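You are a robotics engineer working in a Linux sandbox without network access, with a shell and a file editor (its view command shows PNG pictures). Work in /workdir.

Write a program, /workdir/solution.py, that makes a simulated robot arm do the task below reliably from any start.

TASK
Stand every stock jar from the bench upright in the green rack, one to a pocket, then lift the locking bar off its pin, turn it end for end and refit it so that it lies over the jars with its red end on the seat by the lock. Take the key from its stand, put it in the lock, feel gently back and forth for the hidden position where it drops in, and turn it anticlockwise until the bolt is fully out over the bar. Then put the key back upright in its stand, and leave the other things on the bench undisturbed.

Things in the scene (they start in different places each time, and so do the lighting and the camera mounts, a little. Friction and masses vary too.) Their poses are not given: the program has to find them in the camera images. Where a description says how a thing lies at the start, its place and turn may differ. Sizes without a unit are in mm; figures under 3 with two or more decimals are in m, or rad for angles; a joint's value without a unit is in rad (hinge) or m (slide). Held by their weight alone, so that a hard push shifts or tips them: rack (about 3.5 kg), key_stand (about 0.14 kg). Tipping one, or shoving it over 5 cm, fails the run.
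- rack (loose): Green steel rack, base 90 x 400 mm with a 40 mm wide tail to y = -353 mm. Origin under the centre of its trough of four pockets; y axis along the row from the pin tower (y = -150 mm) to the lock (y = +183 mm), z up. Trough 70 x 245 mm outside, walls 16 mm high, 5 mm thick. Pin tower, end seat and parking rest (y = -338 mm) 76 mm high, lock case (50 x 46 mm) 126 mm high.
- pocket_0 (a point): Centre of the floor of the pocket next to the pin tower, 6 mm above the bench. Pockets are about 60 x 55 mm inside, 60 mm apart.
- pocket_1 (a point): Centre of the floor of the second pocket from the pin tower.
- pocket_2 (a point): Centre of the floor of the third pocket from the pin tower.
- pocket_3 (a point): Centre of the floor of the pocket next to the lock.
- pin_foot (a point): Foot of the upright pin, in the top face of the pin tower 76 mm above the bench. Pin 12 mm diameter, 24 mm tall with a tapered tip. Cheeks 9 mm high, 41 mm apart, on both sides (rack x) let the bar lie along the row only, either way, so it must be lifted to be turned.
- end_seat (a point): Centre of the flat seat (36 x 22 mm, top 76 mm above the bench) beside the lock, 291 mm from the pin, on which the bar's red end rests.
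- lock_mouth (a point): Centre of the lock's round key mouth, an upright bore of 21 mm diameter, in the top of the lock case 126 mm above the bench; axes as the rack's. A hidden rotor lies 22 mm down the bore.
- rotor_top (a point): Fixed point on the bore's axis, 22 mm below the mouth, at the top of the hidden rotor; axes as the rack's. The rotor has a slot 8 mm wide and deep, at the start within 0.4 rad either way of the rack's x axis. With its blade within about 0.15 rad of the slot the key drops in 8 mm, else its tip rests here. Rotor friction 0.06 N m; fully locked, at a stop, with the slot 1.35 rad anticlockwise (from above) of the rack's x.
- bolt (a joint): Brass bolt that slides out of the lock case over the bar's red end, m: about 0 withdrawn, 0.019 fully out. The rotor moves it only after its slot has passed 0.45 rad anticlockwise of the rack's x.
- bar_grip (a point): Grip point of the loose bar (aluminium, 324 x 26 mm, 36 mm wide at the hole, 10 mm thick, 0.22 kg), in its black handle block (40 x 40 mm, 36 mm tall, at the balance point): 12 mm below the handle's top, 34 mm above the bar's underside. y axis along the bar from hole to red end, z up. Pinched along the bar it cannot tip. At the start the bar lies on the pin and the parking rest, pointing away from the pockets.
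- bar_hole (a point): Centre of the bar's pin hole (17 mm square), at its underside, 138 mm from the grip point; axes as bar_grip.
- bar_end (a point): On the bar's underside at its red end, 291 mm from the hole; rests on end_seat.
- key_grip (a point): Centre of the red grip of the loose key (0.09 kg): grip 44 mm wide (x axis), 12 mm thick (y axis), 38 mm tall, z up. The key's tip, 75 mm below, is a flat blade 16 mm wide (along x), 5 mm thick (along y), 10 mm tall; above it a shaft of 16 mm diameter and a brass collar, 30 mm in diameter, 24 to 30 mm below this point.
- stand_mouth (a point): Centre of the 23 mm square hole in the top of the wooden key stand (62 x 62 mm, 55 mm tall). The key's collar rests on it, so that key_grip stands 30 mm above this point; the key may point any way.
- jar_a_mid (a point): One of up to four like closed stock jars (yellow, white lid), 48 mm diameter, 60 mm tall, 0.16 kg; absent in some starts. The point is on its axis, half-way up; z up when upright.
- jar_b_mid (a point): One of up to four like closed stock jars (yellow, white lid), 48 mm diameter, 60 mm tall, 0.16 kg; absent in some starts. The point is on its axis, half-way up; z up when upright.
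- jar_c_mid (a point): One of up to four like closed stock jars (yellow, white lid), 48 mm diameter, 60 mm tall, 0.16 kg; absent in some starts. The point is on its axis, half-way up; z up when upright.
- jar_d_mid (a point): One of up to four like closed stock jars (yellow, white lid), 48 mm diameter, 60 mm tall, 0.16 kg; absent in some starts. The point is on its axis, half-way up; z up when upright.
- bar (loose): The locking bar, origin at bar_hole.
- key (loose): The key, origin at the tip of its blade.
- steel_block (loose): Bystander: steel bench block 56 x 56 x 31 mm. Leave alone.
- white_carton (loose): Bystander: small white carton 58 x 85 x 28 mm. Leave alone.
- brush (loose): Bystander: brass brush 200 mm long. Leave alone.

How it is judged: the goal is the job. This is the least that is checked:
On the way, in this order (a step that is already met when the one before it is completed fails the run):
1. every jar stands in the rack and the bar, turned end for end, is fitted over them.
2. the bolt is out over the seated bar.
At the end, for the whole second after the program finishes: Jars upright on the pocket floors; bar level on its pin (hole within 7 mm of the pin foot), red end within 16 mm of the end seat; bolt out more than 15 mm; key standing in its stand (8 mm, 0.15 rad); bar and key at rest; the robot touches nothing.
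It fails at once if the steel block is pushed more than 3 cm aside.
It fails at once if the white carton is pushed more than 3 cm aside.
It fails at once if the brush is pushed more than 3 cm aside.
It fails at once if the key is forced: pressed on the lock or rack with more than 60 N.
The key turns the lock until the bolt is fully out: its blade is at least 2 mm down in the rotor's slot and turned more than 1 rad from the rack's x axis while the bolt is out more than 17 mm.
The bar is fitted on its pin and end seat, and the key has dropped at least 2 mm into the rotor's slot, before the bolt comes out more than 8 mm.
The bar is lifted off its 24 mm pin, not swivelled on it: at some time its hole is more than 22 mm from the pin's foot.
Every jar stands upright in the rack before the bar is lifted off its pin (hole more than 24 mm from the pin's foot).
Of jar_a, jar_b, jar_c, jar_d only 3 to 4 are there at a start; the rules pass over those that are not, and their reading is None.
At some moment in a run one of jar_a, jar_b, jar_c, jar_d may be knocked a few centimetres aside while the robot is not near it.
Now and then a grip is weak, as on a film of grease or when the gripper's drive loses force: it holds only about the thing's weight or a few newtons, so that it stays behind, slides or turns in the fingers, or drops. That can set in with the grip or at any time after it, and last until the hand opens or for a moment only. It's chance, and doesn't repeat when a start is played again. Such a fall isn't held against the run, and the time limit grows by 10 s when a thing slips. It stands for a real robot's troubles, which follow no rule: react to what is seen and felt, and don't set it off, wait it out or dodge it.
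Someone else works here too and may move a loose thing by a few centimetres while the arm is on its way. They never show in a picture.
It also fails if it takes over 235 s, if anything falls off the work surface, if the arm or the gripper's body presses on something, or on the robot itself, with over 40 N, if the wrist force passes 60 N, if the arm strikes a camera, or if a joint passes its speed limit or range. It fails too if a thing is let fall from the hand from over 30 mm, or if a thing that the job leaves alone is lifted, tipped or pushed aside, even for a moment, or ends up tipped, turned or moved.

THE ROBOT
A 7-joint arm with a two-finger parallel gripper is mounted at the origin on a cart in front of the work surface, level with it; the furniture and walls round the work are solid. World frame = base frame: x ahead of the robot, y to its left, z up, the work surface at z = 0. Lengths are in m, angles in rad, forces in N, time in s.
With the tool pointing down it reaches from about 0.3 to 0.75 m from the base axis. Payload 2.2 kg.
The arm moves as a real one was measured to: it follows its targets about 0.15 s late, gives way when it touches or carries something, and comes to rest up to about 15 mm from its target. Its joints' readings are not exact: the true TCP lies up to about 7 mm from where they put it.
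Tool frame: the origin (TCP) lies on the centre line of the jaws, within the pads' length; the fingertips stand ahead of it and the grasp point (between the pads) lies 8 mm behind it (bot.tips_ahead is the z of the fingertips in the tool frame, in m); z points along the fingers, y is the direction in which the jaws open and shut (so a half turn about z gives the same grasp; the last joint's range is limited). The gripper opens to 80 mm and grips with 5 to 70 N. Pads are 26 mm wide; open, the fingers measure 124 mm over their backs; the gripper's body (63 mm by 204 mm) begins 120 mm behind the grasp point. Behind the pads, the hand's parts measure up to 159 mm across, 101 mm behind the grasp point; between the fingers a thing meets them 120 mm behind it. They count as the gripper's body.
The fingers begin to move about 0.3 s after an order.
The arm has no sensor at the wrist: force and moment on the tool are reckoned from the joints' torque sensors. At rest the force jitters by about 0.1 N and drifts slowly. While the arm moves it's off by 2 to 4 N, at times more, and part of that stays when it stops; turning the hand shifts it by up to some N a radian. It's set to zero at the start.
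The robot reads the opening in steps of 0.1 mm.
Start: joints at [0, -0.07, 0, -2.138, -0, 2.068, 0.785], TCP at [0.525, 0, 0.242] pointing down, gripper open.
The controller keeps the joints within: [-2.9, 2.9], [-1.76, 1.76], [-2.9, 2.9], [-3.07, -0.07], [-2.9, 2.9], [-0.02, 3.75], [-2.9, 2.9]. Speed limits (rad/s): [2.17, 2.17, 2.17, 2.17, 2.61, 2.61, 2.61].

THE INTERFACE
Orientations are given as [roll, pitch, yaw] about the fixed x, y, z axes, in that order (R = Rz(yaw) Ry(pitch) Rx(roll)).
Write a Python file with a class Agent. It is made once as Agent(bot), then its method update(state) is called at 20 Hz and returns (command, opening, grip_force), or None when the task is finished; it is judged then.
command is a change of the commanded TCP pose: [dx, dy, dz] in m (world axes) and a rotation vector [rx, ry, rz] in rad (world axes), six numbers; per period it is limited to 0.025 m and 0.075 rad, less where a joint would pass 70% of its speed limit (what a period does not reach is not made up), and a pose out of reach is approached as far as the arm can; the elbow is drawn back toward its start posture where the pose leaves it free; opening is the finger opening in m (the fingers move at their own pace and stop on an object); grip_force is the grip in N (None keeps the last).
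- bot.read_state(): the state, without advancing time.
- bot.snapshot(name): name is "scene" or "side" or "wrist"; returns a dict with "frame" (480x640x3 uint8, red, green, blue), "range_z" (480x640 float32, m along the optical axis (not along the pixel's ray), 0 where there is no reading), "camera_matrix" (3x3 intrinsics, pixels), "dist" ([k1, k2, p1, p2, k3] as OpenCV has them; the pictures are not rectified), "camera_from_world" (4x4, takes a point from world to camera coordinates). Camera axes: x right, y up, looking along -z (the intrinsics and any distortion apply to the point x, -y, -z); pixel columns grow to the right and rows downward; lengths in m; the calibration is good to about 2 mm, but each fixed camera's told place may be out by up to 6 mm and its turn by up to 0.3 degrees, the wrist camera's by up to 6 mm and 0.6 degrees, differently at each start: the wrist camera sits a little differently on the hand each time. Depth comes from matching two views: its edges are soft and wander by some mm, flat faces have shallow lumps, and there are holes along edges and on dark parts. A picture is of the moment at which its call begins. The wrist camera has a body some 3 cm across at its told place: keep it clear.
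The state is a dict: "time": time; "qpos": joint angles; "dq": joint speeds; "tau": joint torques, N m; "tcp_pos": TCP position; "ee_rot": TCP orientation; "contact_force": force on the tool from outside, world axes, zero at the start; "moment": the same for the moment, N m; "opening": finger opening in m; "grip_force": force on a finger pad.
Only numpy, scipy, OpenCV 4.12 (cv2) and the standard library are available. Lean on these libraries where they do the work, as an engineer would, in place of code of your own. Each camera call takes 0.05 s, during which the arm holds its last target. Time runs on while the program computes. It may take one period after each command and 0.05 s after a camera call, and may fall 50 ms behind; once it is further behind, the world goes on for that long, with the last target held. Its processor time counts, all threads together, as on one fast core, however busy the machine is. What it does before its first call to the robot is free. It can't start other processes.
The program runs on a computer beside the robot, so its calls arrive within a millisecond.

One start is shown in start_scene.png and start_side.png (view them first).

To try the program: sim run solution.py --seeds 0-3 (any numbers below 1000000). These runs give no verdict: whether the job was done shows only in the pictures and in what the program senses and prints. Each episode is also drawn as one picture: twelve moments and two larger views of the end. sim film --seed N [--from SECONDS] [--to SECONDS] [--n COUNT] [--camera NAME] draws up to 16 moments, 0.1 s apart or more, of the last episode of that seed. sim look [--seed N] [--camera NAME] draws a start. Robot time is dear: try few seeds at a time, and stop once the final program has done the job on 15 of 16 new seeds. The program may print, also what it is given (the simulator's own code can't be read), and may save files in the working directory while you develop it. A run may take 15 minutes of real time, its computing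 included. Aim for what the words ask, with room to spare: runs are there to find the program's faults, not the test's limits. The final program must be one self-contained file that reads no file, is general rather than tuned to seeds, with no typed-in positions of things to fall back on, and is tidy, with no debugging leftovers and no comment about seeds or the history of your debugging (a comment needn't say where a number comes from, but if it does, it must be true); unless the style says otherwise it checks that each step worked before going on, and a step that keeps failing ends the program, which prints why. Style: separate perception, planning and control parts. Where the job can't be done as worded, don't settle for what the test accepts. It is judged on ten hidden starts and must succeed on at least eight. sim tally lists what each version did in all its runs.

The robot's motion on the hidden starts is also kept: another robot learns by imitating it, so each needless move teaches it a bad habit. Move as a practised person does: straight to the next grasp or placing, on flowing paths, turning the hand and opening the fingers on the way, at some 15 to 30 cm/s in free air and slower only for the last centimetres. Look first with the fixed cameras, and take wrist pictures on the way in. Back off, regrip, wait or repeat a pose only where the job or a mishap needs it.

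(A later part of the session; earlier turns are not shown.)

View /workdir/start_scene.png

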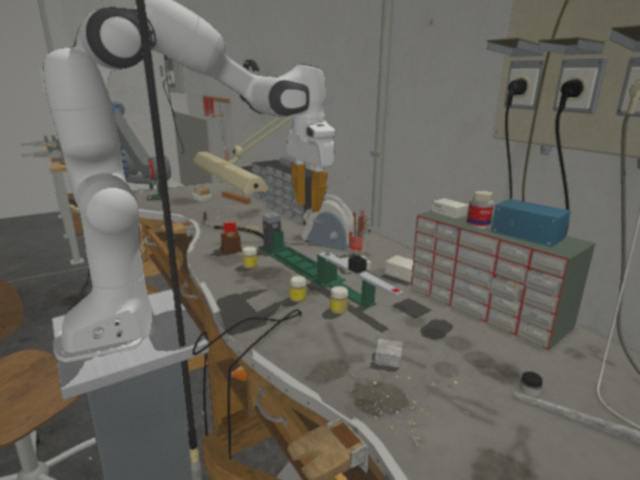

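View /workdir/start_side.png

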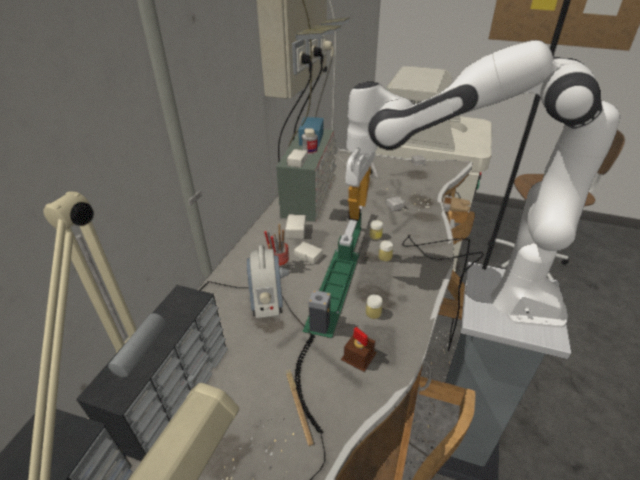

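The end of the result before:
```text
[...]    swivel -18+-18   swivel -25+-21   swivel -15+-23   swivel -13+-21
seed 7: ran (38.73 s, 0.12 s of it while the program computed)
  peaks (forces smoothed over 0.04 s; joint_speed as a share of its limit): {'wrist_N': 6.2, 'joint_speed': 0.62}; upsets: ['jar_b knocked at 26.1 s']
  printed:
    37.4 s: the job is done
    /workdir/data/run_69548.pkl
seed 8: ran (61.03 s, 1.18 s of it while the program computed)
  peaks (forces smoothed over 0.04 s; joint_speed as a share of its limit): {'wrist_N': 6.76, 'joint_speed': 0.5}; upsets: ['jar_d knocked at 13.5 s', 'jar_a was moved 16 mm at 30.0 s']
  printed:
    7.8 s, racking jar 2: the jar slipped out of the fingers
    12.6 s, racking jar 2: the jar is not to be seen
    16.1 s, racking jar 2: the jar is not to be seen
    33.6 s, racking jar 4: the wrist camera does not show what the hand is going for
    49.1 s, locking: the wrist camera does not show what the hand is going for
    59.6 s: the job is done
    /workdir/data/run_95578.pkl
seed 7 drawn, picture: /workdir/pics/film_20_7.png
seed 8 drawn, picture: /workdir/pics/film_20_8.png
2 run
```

```bash
cd /workdir; python3 dev/pl.py 95578 >/dev/null; python3 dev/shots.py 95578 6 23 | grep -v BAD | cut -c1-170; cp pics/b.png pics/c.png;  python3 dev/shots.py 95578 31.5 35 | cut -c1-170; python3 dev/shots.py 95578 46.5 52| cut -c1-170
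```

View /workdir/pics/c.png

View /workdir/pics/a.png

View /workdir/pics/b.png

```text
t 6.11 wrist
    JAR good [409.91 125.92  30.09] d [ -1.27   3.55   0.09  -0.18   0.68 -24.09] sup 1.00 stray 0.00 hol 0.00 [0.27 0.26]
t 6.51 wrist
    JAR good [409.48 125.48  29.86] d [-0.42 -0.44 -0.23 -1.02  0.03 27.87] sup 0.99 stray 0.00 hol 0.00 [0.26 0.26]
t 7.51 wrist
    RACK good [545.02  34.89   0.21] d [-1.3   0.54  0.11  0.11 -0.01 -1.11] sup 0.83 stray 0.04 hol 0.00 [0.56 0.39]
    JAR good [409.38 125.71  30.65] d [-0.06  0.01 -0.73 -2.2  -0.23 -0.01] sup 0.99 stray 0.00 hol 0.02 [0.24 0.29]
t 9.06 wrist
t 10.26 wrist
    JAR good [413.01 -94.29  30.07] d [   1.01   -9.23    4.75 -421.99  -75.76   -0.87] sup 1.00 stray 0.00 hol 0.00 [0.5  0.44]
    JAR good [413.   -94.23  30.12] d [ -0.01   0.06   0.06   0.46  -4.99 -24.66] sup 1.00 stray 0.00 hol 0.00 [0.67 0.42]
    JAR good [412.76 -94.3   30.04] d [  -0.32  -16.22    4.47  299.45 -161.95   81.45] sup 1.00 stray 0.00 hol 0.00 [0.45 0.5 ]
    JAR good [413.03 -94.33  30.19] d [  0.27  -0.02   0.14  -3.62 -18.26 -41.12] sup 1.00 stray 0.00 hol 0.00 [0.55 0.52]
    JAR good [412.77 -94.41  29.98] d [   0.12  -12.66    3.91  -91.44 -132.38   -4.77] sup 1.00 stray 0.00 hol 0.00 [0.46 0.55]
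    JAR good [413.01 -94.21  30.11] d [  0.25   0.2    0.12  13.95 -12.82   8.97] sup 1.00 stray 0.00 hol 0.00 [0.45 0.45]
    JAR good [412.95 -94.26  30.05] d [  4.32 -12.49   4.23 -79.44 261.66 -28.94] sup 1.00 stray 0.00 hol 0.00 [0.39 0.44]
    JAR good [412.93 -94.2   30.09] d [ -0.02   0.06   0.04   4.83   4.22 -24.74] sup 1.00 stray 0.00 hol 0.00 [0.41 0.59]
    JAR good [412.81 -94.33  30.14] d [ -0.21  -6.77  -0.5  363.04 -39.43 -35.25] sup 1.00 stray 0.00 hol 0.00 [0.84 0.46]
    JAR good [412.99 -94.31  30.02] d [  5.43 -16.04   4.95 257.36 391.77  98.78] sup 1.00 stray 0.00 hol 0.00 [0.48 0.44]
    JAR good [412.89 -94.2   30.11] d [-0.1   0.11  0.09  5.02  4.09 18.91] sup 1.00 stray 0.00 hol 0.00 [0.49 0.44]
t 11.26 wrist
    JAR good [412.53 -93.97  30.15] d [   2.2    -8.13    3.76 -436.01  -74.3   -19.14] sup 0.99 stray 0.00 hol 0.00 [0.72 0.55]
    JAR good [412.57 -94.02  30.25] d [ 0.04 -0.05  0.1  -5.09 -7.44 -8.91] sup 0.99 stray 0.00 hol 0.00 [0.55 0.58]
    JAR good [412.86 -93.85  30.16] d [  5.89 -11.3    3.27 -88.43 231.76  -0.7 ] sup 0.99 stray 0.00 hol 0.00 [0.51 1.07]
    JAR good [412.39 -94.05  30.25] d [ -0.47  -0.2    0.09 -11.51  23.19  -0.49] sup 0.99 stray 0.00 hol 0.00 [0.58 0.77]
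    JAR good [412.55 -93.93  30.14] d [   1.56  -11.4     3.    -90.19 -154.82  -13.44] sup 0.99 stray 0.00 hol 0.00 [0.72 0.76]
    JAR good [412.49 -93.96  30.18] d [-0.06 -0.03  0.04 -3.2   4.57 -4.38] sup 0.99 stray 0.00 hol 0.00 [0.58 0.59]
    JAR good [412.73 -93.98  30.23] d [  0.8    0.52  -2.86 238.11  46.6   15.91] sup 0.99 stray 0.00 hol 0.00 [0.96 0.83]
    JAR good [412.46 -93.97  30.16] d [   1.04  -15.1     3.52  277.14 -193.01   19.93] sup 0.99 stray 0.00 hol 0.00 [0.55 0.58]
    JAR good [412.58 -94.03  30.26] d [ 0.11 -0.06  0.1  -0.06 -0.02 -0.87] sup 0.99 stray 0.00 hol 0.00 [0.57 0.56]
    JAR good [412.51 -94.01  30.03] d [  1.51  -7.51   0.03 390.93  94.52  -0.31] sup 0.99 stray 0.00 hol 0.00 [0.86 0.58]
t 12.50 wrist
    JAR good [408.6  -93.07  31.53] d [ -10.63  -10.81    0.18 -427.29 -264.24  109.61] sup 0.93 stray 0.00 hol 0.00 [0.69 1.65]
    JAR good [409.86 -94.11  31.82] d [   1.26   -1.04    0.29  -70.76 -115.24   36.86] sup 0.96 stray 0.00 hol 0.00 [0.96 1.06]
    JAR good [412.14 -94.45  30.7 ] d [  0.79 -19.46  -1.65 247.05 392.36 -29.31] sup 0.96 stray 0.00 hol 0.00 [1.52 1.28]
    JAR good [411.52 -95.16  31.9 ] d [ -0.62  -0.71   1.2  -52.16   7.32   3.01] sup 0.96 stray 0.00 hol 0.00 [1.24 2.04]
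    JAR good [411.63 -94.13  30.87] d [  -0.78  -15.64   -2.22 -116.74  296.98  -15.78] sup 0.96 stray 0.00 hol 0.00 [0.64 1.89]
    JAR good [411.35 -94.23  31.27] d [-0.28 -0.1   0.39  1.29 21.12 -1.46] sup 0.96 stray 0.00 hol 0.00 [1.58 2.01]
    JAR good [409.86 -95.53  34.28] d [  -6.57  -17.06    0.93 -282.94   -7.14   62.66] sup 0.84 stray 0.00 hol 0.00 [1.   1.66]
    JAR good [410.57 -94.73  32.01] d [  0.71   0.8   -2.27 139.84 -54.51  -7.04] sup 0.96 stray 0.00 hol 0.00 [1.   1.69]
t 12.95 wrist
t 13.80 wrist
    JAR good [412.84 -94.3   29.7 ] d [  -0.11   -9.4     5.19 -423.05  -97.18   80.02] sup 0.99 stray 0.00 hol 0.00 [0.41 0.42]
    JAR good [412.6  -94.31  29.75] d [-0.24 -0.02  0.05 -0.17 10.68  0.28] sup 1.00 stray 0.00 hol 0.00 [0.75 0.45]
    JAR good [412.63 -94.33  29.55] d [  -1.41  -16.41    4.79  287.99 -176.76    5.75] sup 0.99 stray 0.00 hol 0.00 [0.48 0.43]
    JAR good [412.82 -94.29  29.74] d [  0.19   0.04   0.19   3.44 -13.34 -30.05] sup 1.00 stray 0.00 hol 0.01 [0.64 0.51]
    JAR good [412.62 -94.32  29.69] d [  -0.99  -12.74    4.43  -88.32 -127.06  -64.18] sup 0.99 stray 0.00 hol 0.02 [0.44 0.5 ]
    JAR good [412.63 -94.3   29.73] d [ 0.01  0.02  0.05 -1.45 -4.24 47.16] sup 1.00 stray 0.00 hol 0.00 [0.59 0.74]
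    JAR good [412.78 -94.32  29.72] d [   3.19  -12.72    4.71 -101.26  258.48   96.32] sup 0.99 stray 0.00 hol 0.02 [0.44 0.41]
    JAR good [412.65 -94.34  29.78] d [ -0.13  -0.02   0.07   0.67   8.01 -30.83] sup 1.00 stray 0.00 hol 0.02 [0.52 0.77]
    JAR good [412.76 -94.39  29.33] d [  4.24 -16.28   5.07 282.29 372.19 -70.36] sup 0.98 stray 0.00 hol 0.02 [0.42 0.45]
    JAR good [412.69 -94.28  29.71] d [-0.07  0.11  0.39  8.07  4.49 -6.15] sup 1.00 stray 0.00 hol 0.02 [0.54 0.72]
t 14.82 wrist
    JAR good [412.41 -93.82  30.04] d [   2.65   -8.58    5.52 -420.8   -71.83    9.68] sup 1.00 stray 0.00 hol 0.00 [0.6  0.52]
    JAR good [412.28 -93.93  30.17] d [ -0.13  -0.11   0.12  -3.24 -10.52  -8.35] sup 1.00 stray 0.00 hol 0.00 [0.61 0.6 ]
    JAR good [412.47 -94.09  29.77] d [   1.63  -15.82    4.99  276.26 -191.7     3.2 ] sup 1.00 stray 0.00 hol 0.00 [0.55 0.68]
    JAR good [412.33 -93.94  30.17] d [-0.15  0.14  0.4  14.18  1.36 28.47] sup 1.00 stray 0.00 hol 0.00 [0.69 0.6 ]
    JAR good [412.5  -93.84  30.08] d [  6.1  -11.9    5.06 -82.58 266.16  -9.17] sup 1.00 stray 0.00 hol 0.00 [0.52 0.6 ]
    JAR good [412.36 -93.92  30.17] d [-0.14 -0.08  0.09 -1.29 -1.99 -1.34] sup 1.00 stray 0.00 hol 0.00 [0.59 1.  ]
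    JAR good [412.44 -93.89  30.07] d [   2.03  -11.96    4.79  -84.23 -133.99   16.43] sup 1.00 stray 0.00 hol 0.00 [0.5 0.6]
    JAR good [412.32 -93.88  30.13] d [ -0.13   0.01   0.07   5.49  -6.72 -25.68] sup 1.00 stray 0.00 hol 0.00 [0.79 0.73]
t 16.04 wrist
    JAR good [409.1  -92.01  30.5 ] d [ -12.18  -10.37    0.34 -393.01 -271.62   22.47] sup 0.92 stray 0.00 hol 0.00 [0.71 1.48]
    JAR good [408.59 -92.19  31.06] d [ -0.51  -0.18   0.56 -17.49  43.89   3.93] sup 0.92 stray 0.00 hol 0.00 [1.04 1.64]
    JAR good [408.43 -92.12  34.75] d [ -10.05  -14.28    2.58 -361.73   21.59   64.37] sup 0.80 stray 0.00 hol 0.07 [1.53 2.34]
    JAR good [408.46 -92.16  30.94] d [  -4.96  -10.96    0.27 -373.7   539.84   73.36] sup 0.92 stray 0.00 hol 0.00 [1.51 1.08]
    JAR good [408.51 -92.35  31.17] d [ 0.05 -0.18  0.23 -2.13 41.97 -0.88] sup 0.92 stray 0.00 hol 0.00 [1.59 0.91]
    JAR good [408.65 -94.89  34.35] d [ -13.46  -18.24    3.43 -112.34 -346.2   108.17] sup 0.87 stray 0.06 hol 0.00 [1.52 1.89]
    JAR good [411.28 -93.43  30.2 ] d [  2.63   1.46  -4.15 185.94 -84.39   7.73] sup 0.93 stray 0.00 hol 0.00 [1.86 2.  ]
t 16.55 wrist
t 17.65 wrist
    JAR good [412.06 -93.51  29.83] d [   0.14  -10.34    3.86  -91.55 -107.02  -11.92] sup 0.98 stray 0.00 hol 0.00 [0.68 0.76]
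    JAR good [412.36 -93.56  29.92] d [  0.3   -0.05   0.1   -3.89 -13.58 -19.67] sup 0.98 stray 0.00 hol 0.00 [0.71 0.69]
    JAR good [412.19 -93.57  29.83] d [   0.92   -7.1     4.62 -429.18  -64.07   79.38] sup 0.98 stray 0.00 hol 0.00 [0.71 0.59]
    JAR good [411.97 -93.52  29.87] d [-0.21  0.06  0.04  0.41  5.13 33.54] sup 0.98 stray 0.00 hol 0.00 [0.83 0.72]
    JAR good [412.83 -93.59  29.9 ] d [   4.93  -10.4     4.19 -103.34  270.61   55.5 ] sup 0.98 stray 0.00 hol 0.02 [0.55 0.53]
    JAR good [412.52 -93.58  29.94] d [ -0.31   0.01   0.04  -0.41   6.65 -22.71] sup 0.98 stray 0.00 hol 0.00 [0.72 0.74]
t 18.64 wrist
    JAR good [427.38 187.66  29.96] d [   2.68  -16.2     0.57  -69.24 -145.68  -17.  ] sup 1.00 stray 0.00 hol 0.00 [0.34 0.49]
    JAR good [427.42 187.59  29.97] d [  0.03  -0.08   0.02  -2.23   1.73 -22.87] sup 1.00 stray 0.00 hol 0.00 [0.39 0.58]
    JAR good [427.37 187.64  29.96] d [   3.32  -12.91    1.32 -408.37  -78.62    4.69] sup 1.00 stray 0.00 hol 0.00 [0.49 0.35]
    JAR good [427.56 187.61  29.97] d [  0.19  -0.04   0.01  -2.55  -8.92 -10.36] sup 0.99 stray 0.00 hol 0.00 [0.53 0.39]
    JAR good [427.35 187.6   29.97] d [  0.13  -0.38  -0.14  14.39  10.08 -27.1 ] sup 0.99 stray 0.00 hol 0.00 [0.37 0.53]
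    JAR good [427.38 187.73  29.98] d [  -0.13  -12.34    2.59 -465.2  -443.59   -3.56] sup 1.00 stray 0.00 hol 0.00 [0.45 0.39]
    JAR good [427.51 187.62  29.97] d [  0.13  -0.11  -0.01 -19.74 -15.7   -6.91] sup 1.00 stray 0.00 hol 0.00 [0.42 0.49]
    JAR good [427.42 187.65  29.96] d [  -3.75   -3.15   -0.36 -201.58  175.04  -16.08] sup 0.99 stray 0.00 hol 0.00 [0.53 0.34]
    JAR good [427.38 187.65  29.95] d [   7.73  -12.86    2.07 -413.53  392.46  -57.63] sup 1.00 stray 0.00 hol 0.00 [0.45 0.38]
    JAR good [427.36 187.63  29.97] d [ -0.03  -0.02   0.01  -2.12   6.04 -43.21] sup 1.00 stray 0.00 hol 0.00 [0.46 0.43]
t 19.28 wrist
    JAR good [427.93 187.39  30.06] d [ 0.37 -0.22  0.09 -1.14  0.18 58.05] sup 1.00 stray 0.00 hol 0.00 [0.29 0.29]
t 19.68 wrist
    JAR good [427.35 187.79  29.9 ] d [-0.59  0.4  -0.16 -0.7   0.88  4.36] sup 1.00 stray 0.00 hol 0.04 [0.28 0.25]
t 20.93 wrist
    RACK good [544.98  35.19  -0.07] d [-1.34  0.84 -0.17 -0.06 -0.08  0.68] sup 0.76 stray 0.06 hol 0.03 [0.46 0.29]
    JAR good [429.11 176.96  57.04] d [-0.23 -0.17 -0.1  -5.68  2.37 -0.02] sup 0.99 stray 0.00 hol 0.02 [0.24 0.25]
t 21.48 wrist
    RACK good [545.93  35.79   0.17] d [-0.39  1.43  0.06  0.18  0.11  6.32] sup 0.73 stray 0.02 hol 0.03 [0.15 0.78]
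    JAR good [476.    73.93  85.17] d [ 0.03 -0.09  0.01 -5.32  0.25 -0.05] sup 0.99 stray 0.00 hol 0.00 [0.24 0.26]
t 22.93 wrist
    JAR good [542.88  65.89  36.09] d [-0.    0.21 -0.03 -7.89 -5.14  3.34] sup 0.98 stray 0.00 hol 0.02 [0.24 0.22]
t 32.48 wrist
    RACK good [546.21  37.19   0.07] d [ 0.77  0.61 -0.19  0.23  0.16 -4.28] sup 0.98 stray 0.01 hol 0.00 [0.48 0.51]
    JAR good [ 367.64 -139.02   85.87] d [-0.02  0.34  0.03 -0.88 -0.13 -0.  ] sup 0.98 stray 0.00 hol 0.02 [0.33 0.32]
t 33.03 wrist
    RACK good [546.44  36.65   0.05] d [ 0.24 -0.53 -0.02  0.05  0.19  0.37] sup 0.60 stray 0.04 hol 0.00 [0.22 0.6 ]
    JAR BAD [476.11 -63.54  85.03] d [-0.06 -0.08 -0.03 -0.73 -0.12 -0.  ] sup 0.99 stray 0.12 hol 0.00 [0.33 0.33]
    JAR BAD [476.12 -63.62  85.04] d [-0.05 -0.16 -0.03 -5.26 -0.57 -0.03] sup 0.99 stray 0.12 hol 0.00 [0.41 0.32]
t 33.53 wrist
    RACK good [545.58  36.8    0.25] d [-0.86  0.15  0.2  -0.    0.    3.62] sup 0.44 stray 0.04 hol 0.03 [0.16 0.6 ]
    JAR good [558.04 -51.86  96.88] d [-0.02 -0.04  0.01 -1.69 -0.22 -0.02] sup 0.99 stray 0.00 hol 0.02 [0.34 0.29]
t 34.43 wrist
    RACK good [545.55  36.98   0.16] d [-0.89  0.33  0.11  0.01 -0.02  3.71] sup 0.50 stray 0.03 hol 0.03 [0.15 0.58]
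    JAR good [555.6  -52.99 109.39] d [ 0.02 -0.08 -0.07 -0.31 -0.08 -0.  ] sup 0.99 stray 0.00 hol 0.00 [0.33 0.33]
t 47.93 wrist
    RACK good [544.35  36.07   0.69] d [ -0.75   0.7    0.35   0.06  -0.01 -10.39] sup 0.78 stray 0.05 hol 0.00 [0.16 0.35]
    KEY good [548.9  264.89 228.63] d [-0.59 -0.57 -0.19 -1.84  1.64  0.01] sup 1.00 stray 0.00 hol 0.00 [0.3 0.2]
t 48.43 wrist
    RACK good [545.18  35.71   0.38] d [ 0.07  0.34  0.04 -0.05 -0.18 -6.49] sup 0.52 stray 0.06 hol 0.00 [0.17 0.31]
    KEY good [529.81 223.61 227.08] d [ 0.16  0.05  0.07 -0.13  0.4   0.01] sup 1.00 stray 0.00 hol 0.05 [0.29 0.2 ]
t 49.08 wrist
    RACK good [545.85  35.85   0.38] d [ 0.74  0.48  0.04 -0.07 -0.18 -3.29] sup 0.54 stray 0.06 hol 0.00 [0.18 0.29]
    KEY good [525.44 217.86 242.92] d [ 0.07  0.04 -0.02 -0.05  0.38  0.  ] sup 1.00 stray 0.00 hol 0.05 [0.31 0.21]
t 49.98 wrist
    RACK good [545.81  35.79   0.25] d [  6.72   2.86   0.3   -0.13  -0.01 -28.81] sup 0.55 stray 0.05 hol 0.00 [0.17 0.27]
    KEY good [522.78 216.38 253.56] d [-0.17 -0.   -0.03  0.11 -0.87 -0.01] sup 1.00 stray 0.00 hol 0.05 [0.3 0.2]
t 50.53 wrist
    RACK good [545.88  35.77   0.32] d [  6.8    2.84   0.36  -0.14  -0.01 -28.67] sup 0.54 stray 0.03 hol 0.00 [0.17 0.29]
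    KEY good [514.61 214.83 241.21] d [ 0.07 -0.07  0.01 -0.2   1.27  0.04] sup 1.00 stray 0.00 hol 0.05 [0.3 0.2]
t 50.73 wrist
    RACK good [545.87  35.85   0.36] d [-0.02  0.08  0.05 -0.09 -0.11 -1.74] sup 0.54 stray 0.04 hol 0.02 [0.17 0.28]
    KEY good [514.2  214.4  243.08] d [-0.01  0.03 -0.1   0.05 -0.58  0.01] sup 1.00 stray 0.00 hol 0.00 [0.31 0.21]
```

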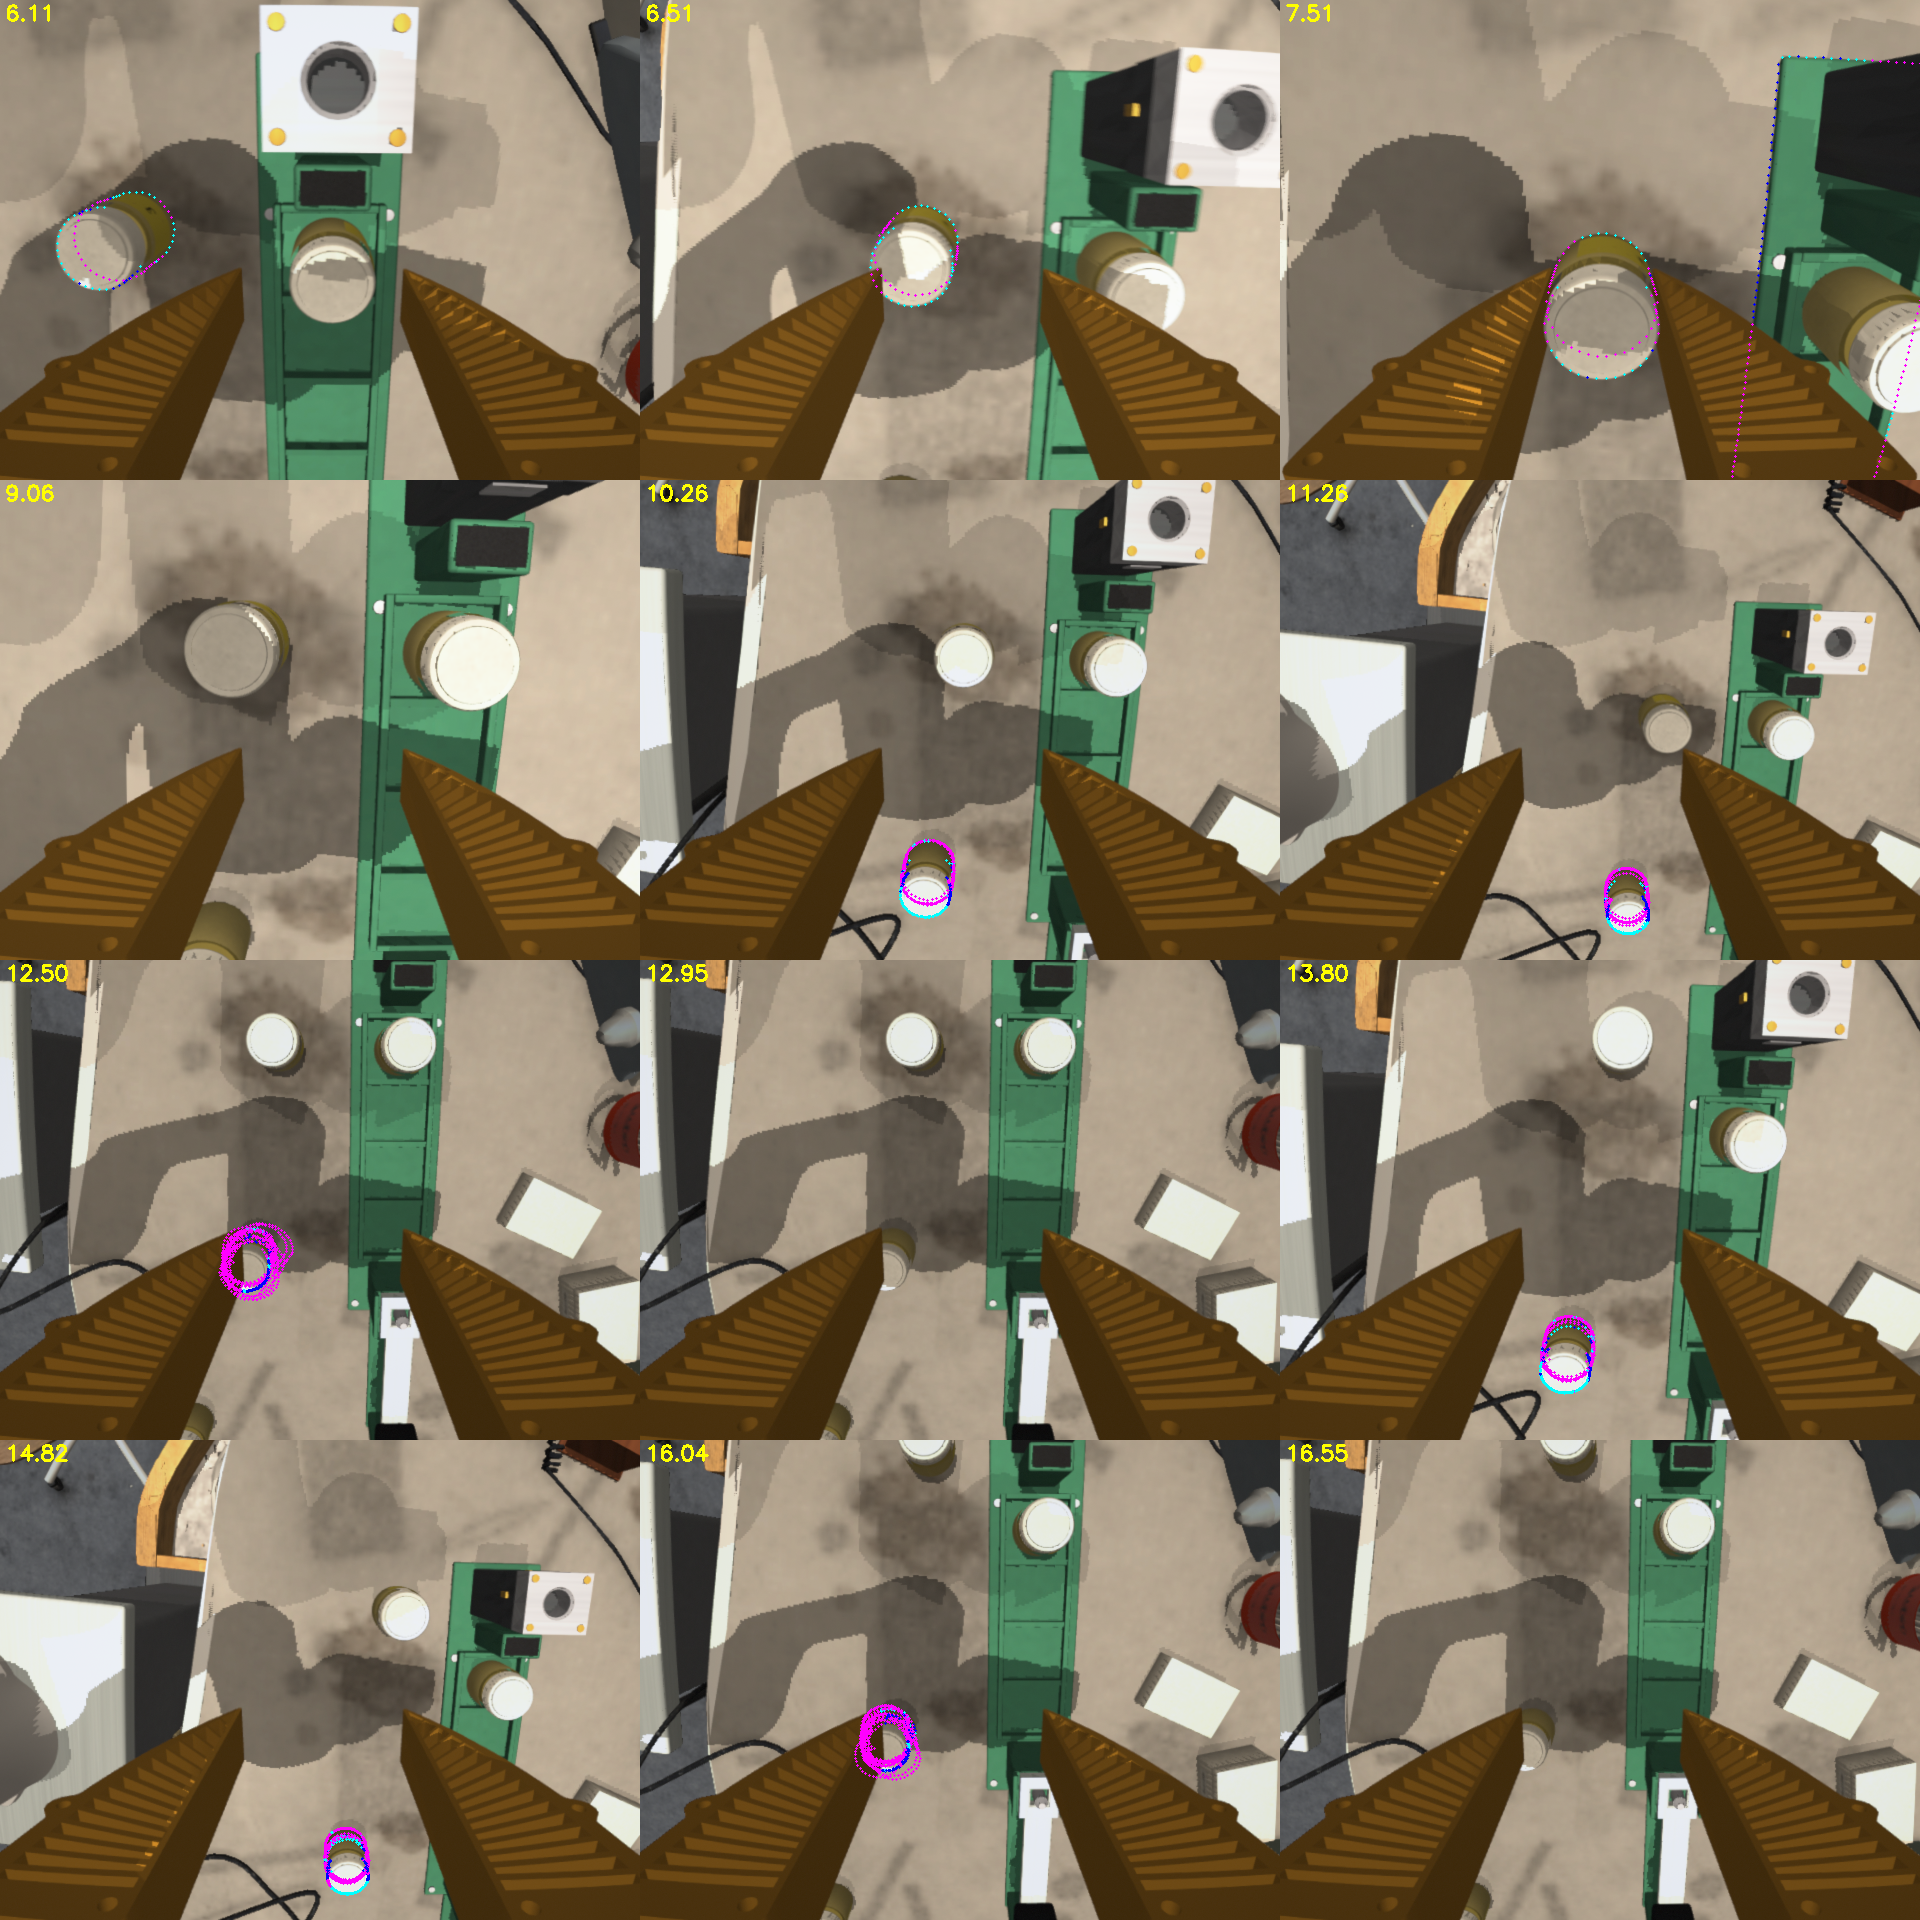

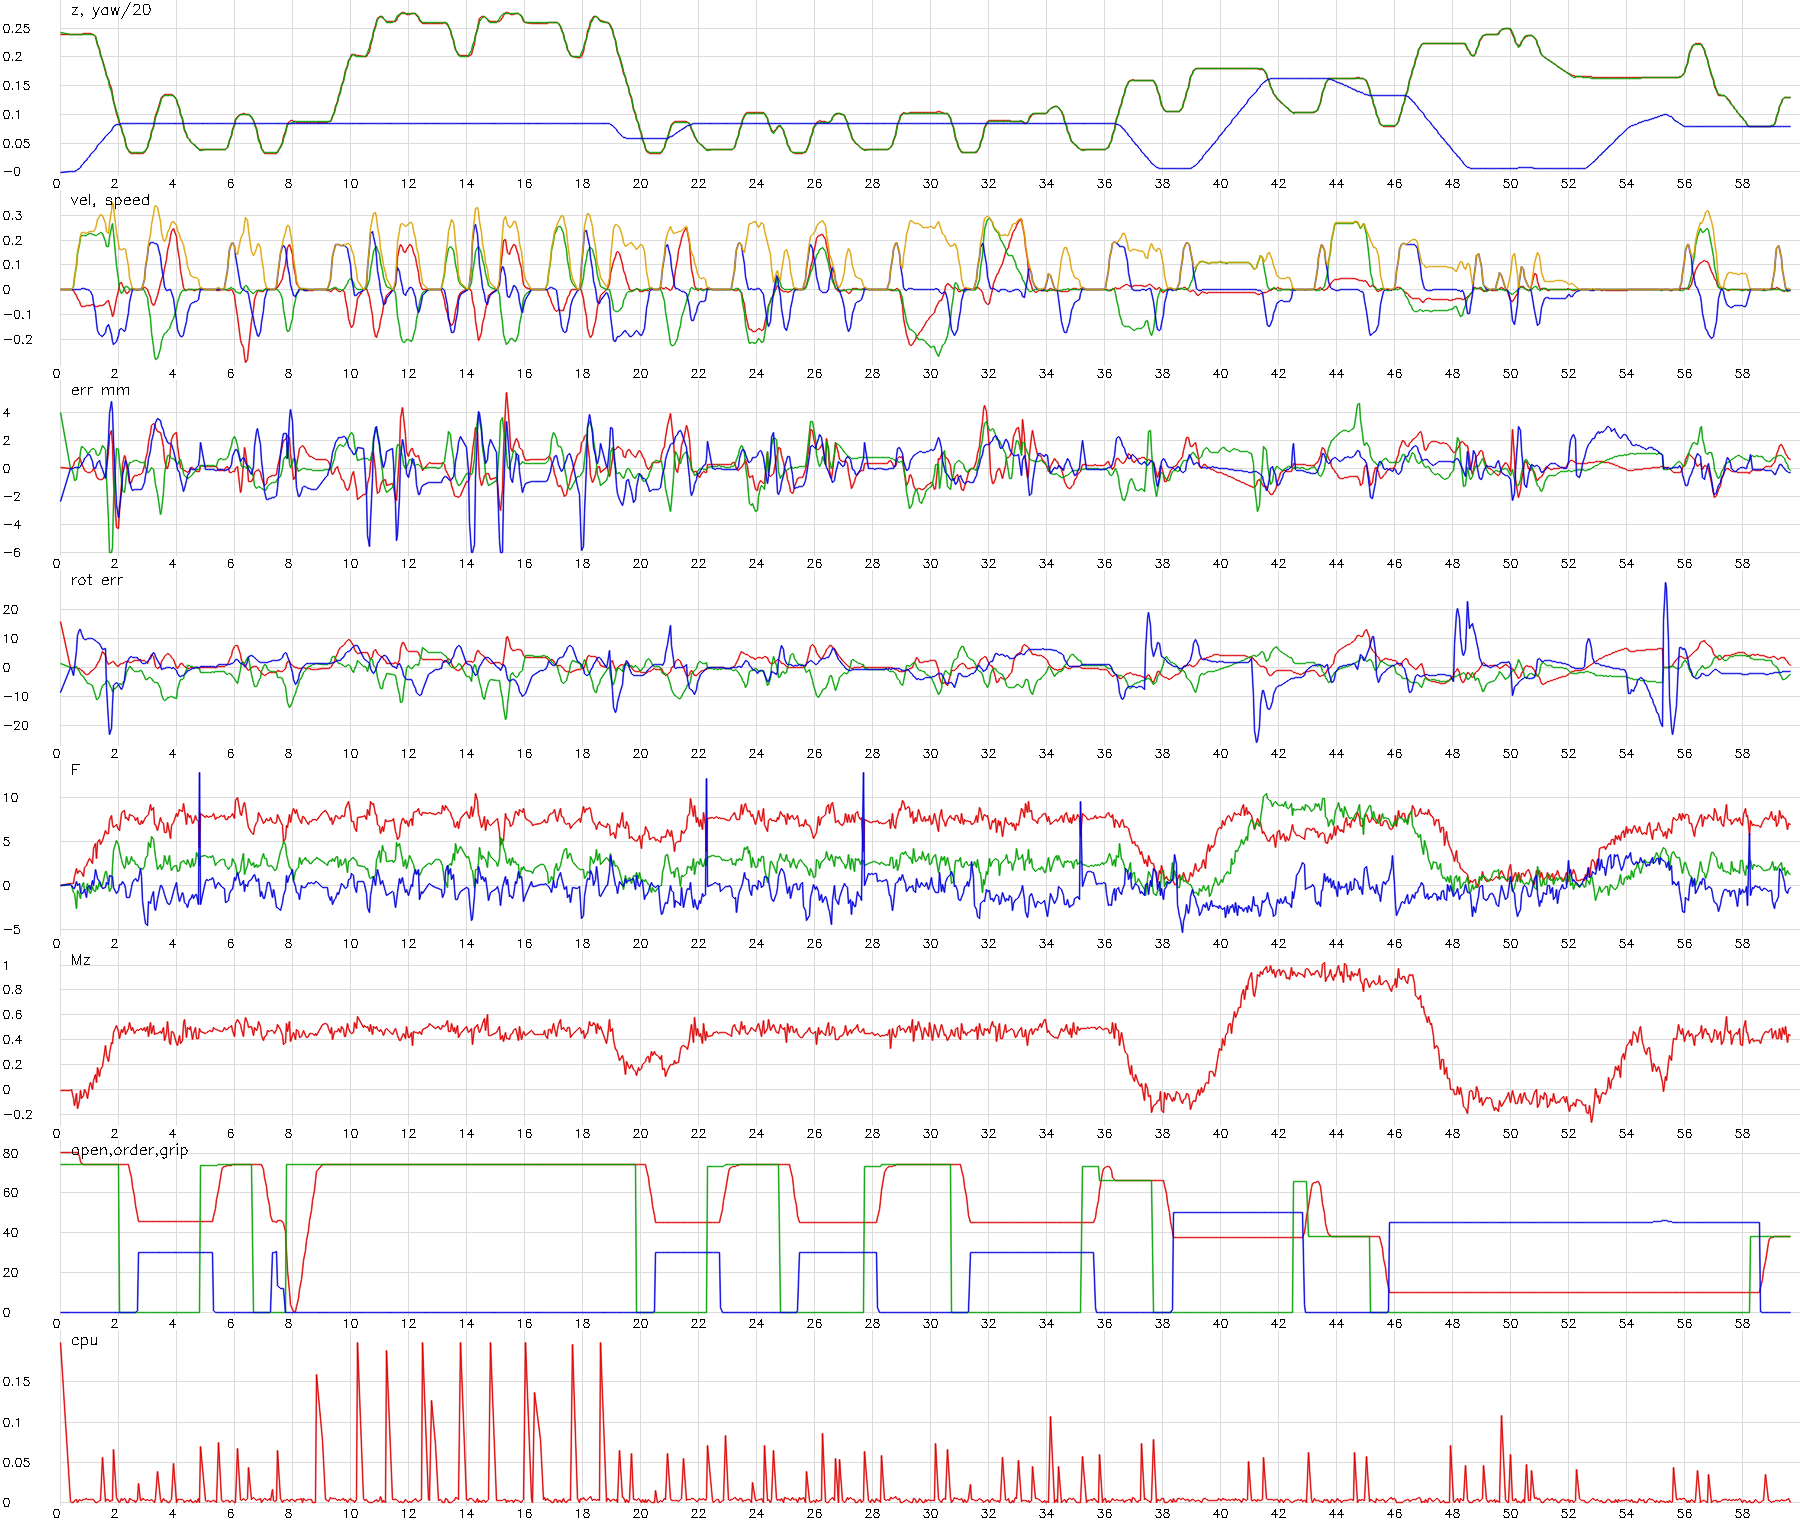

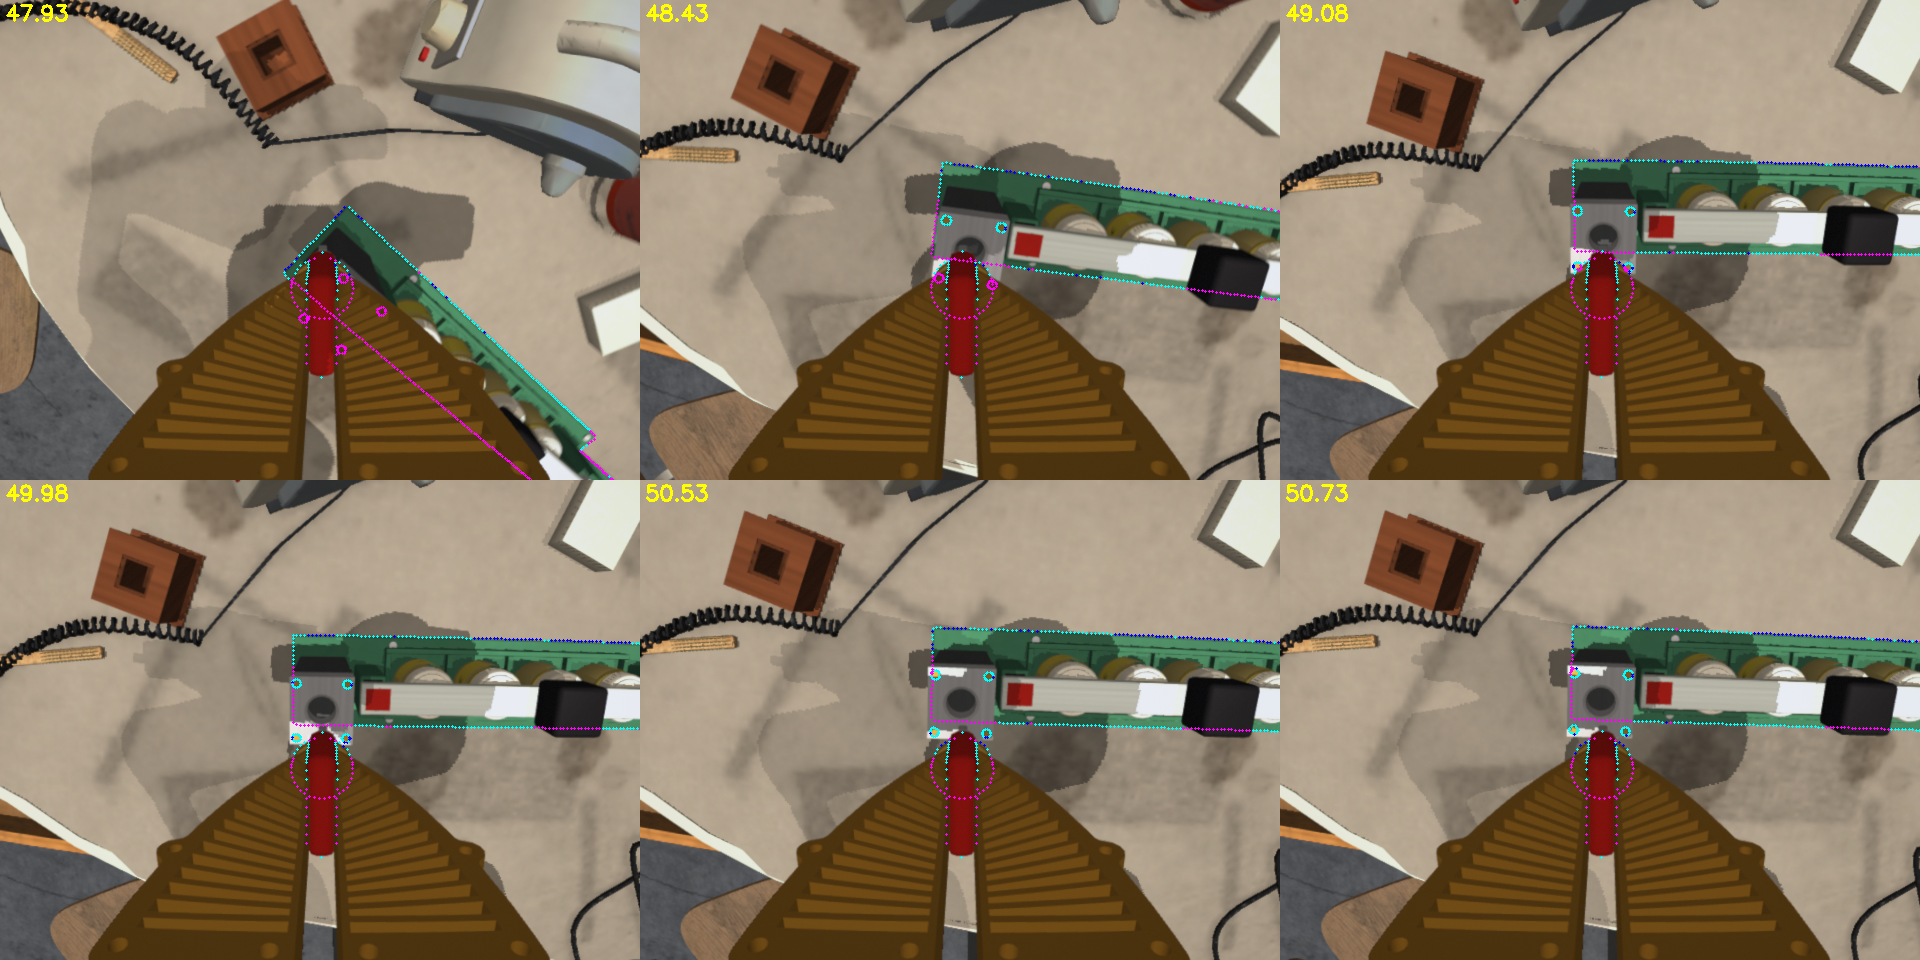

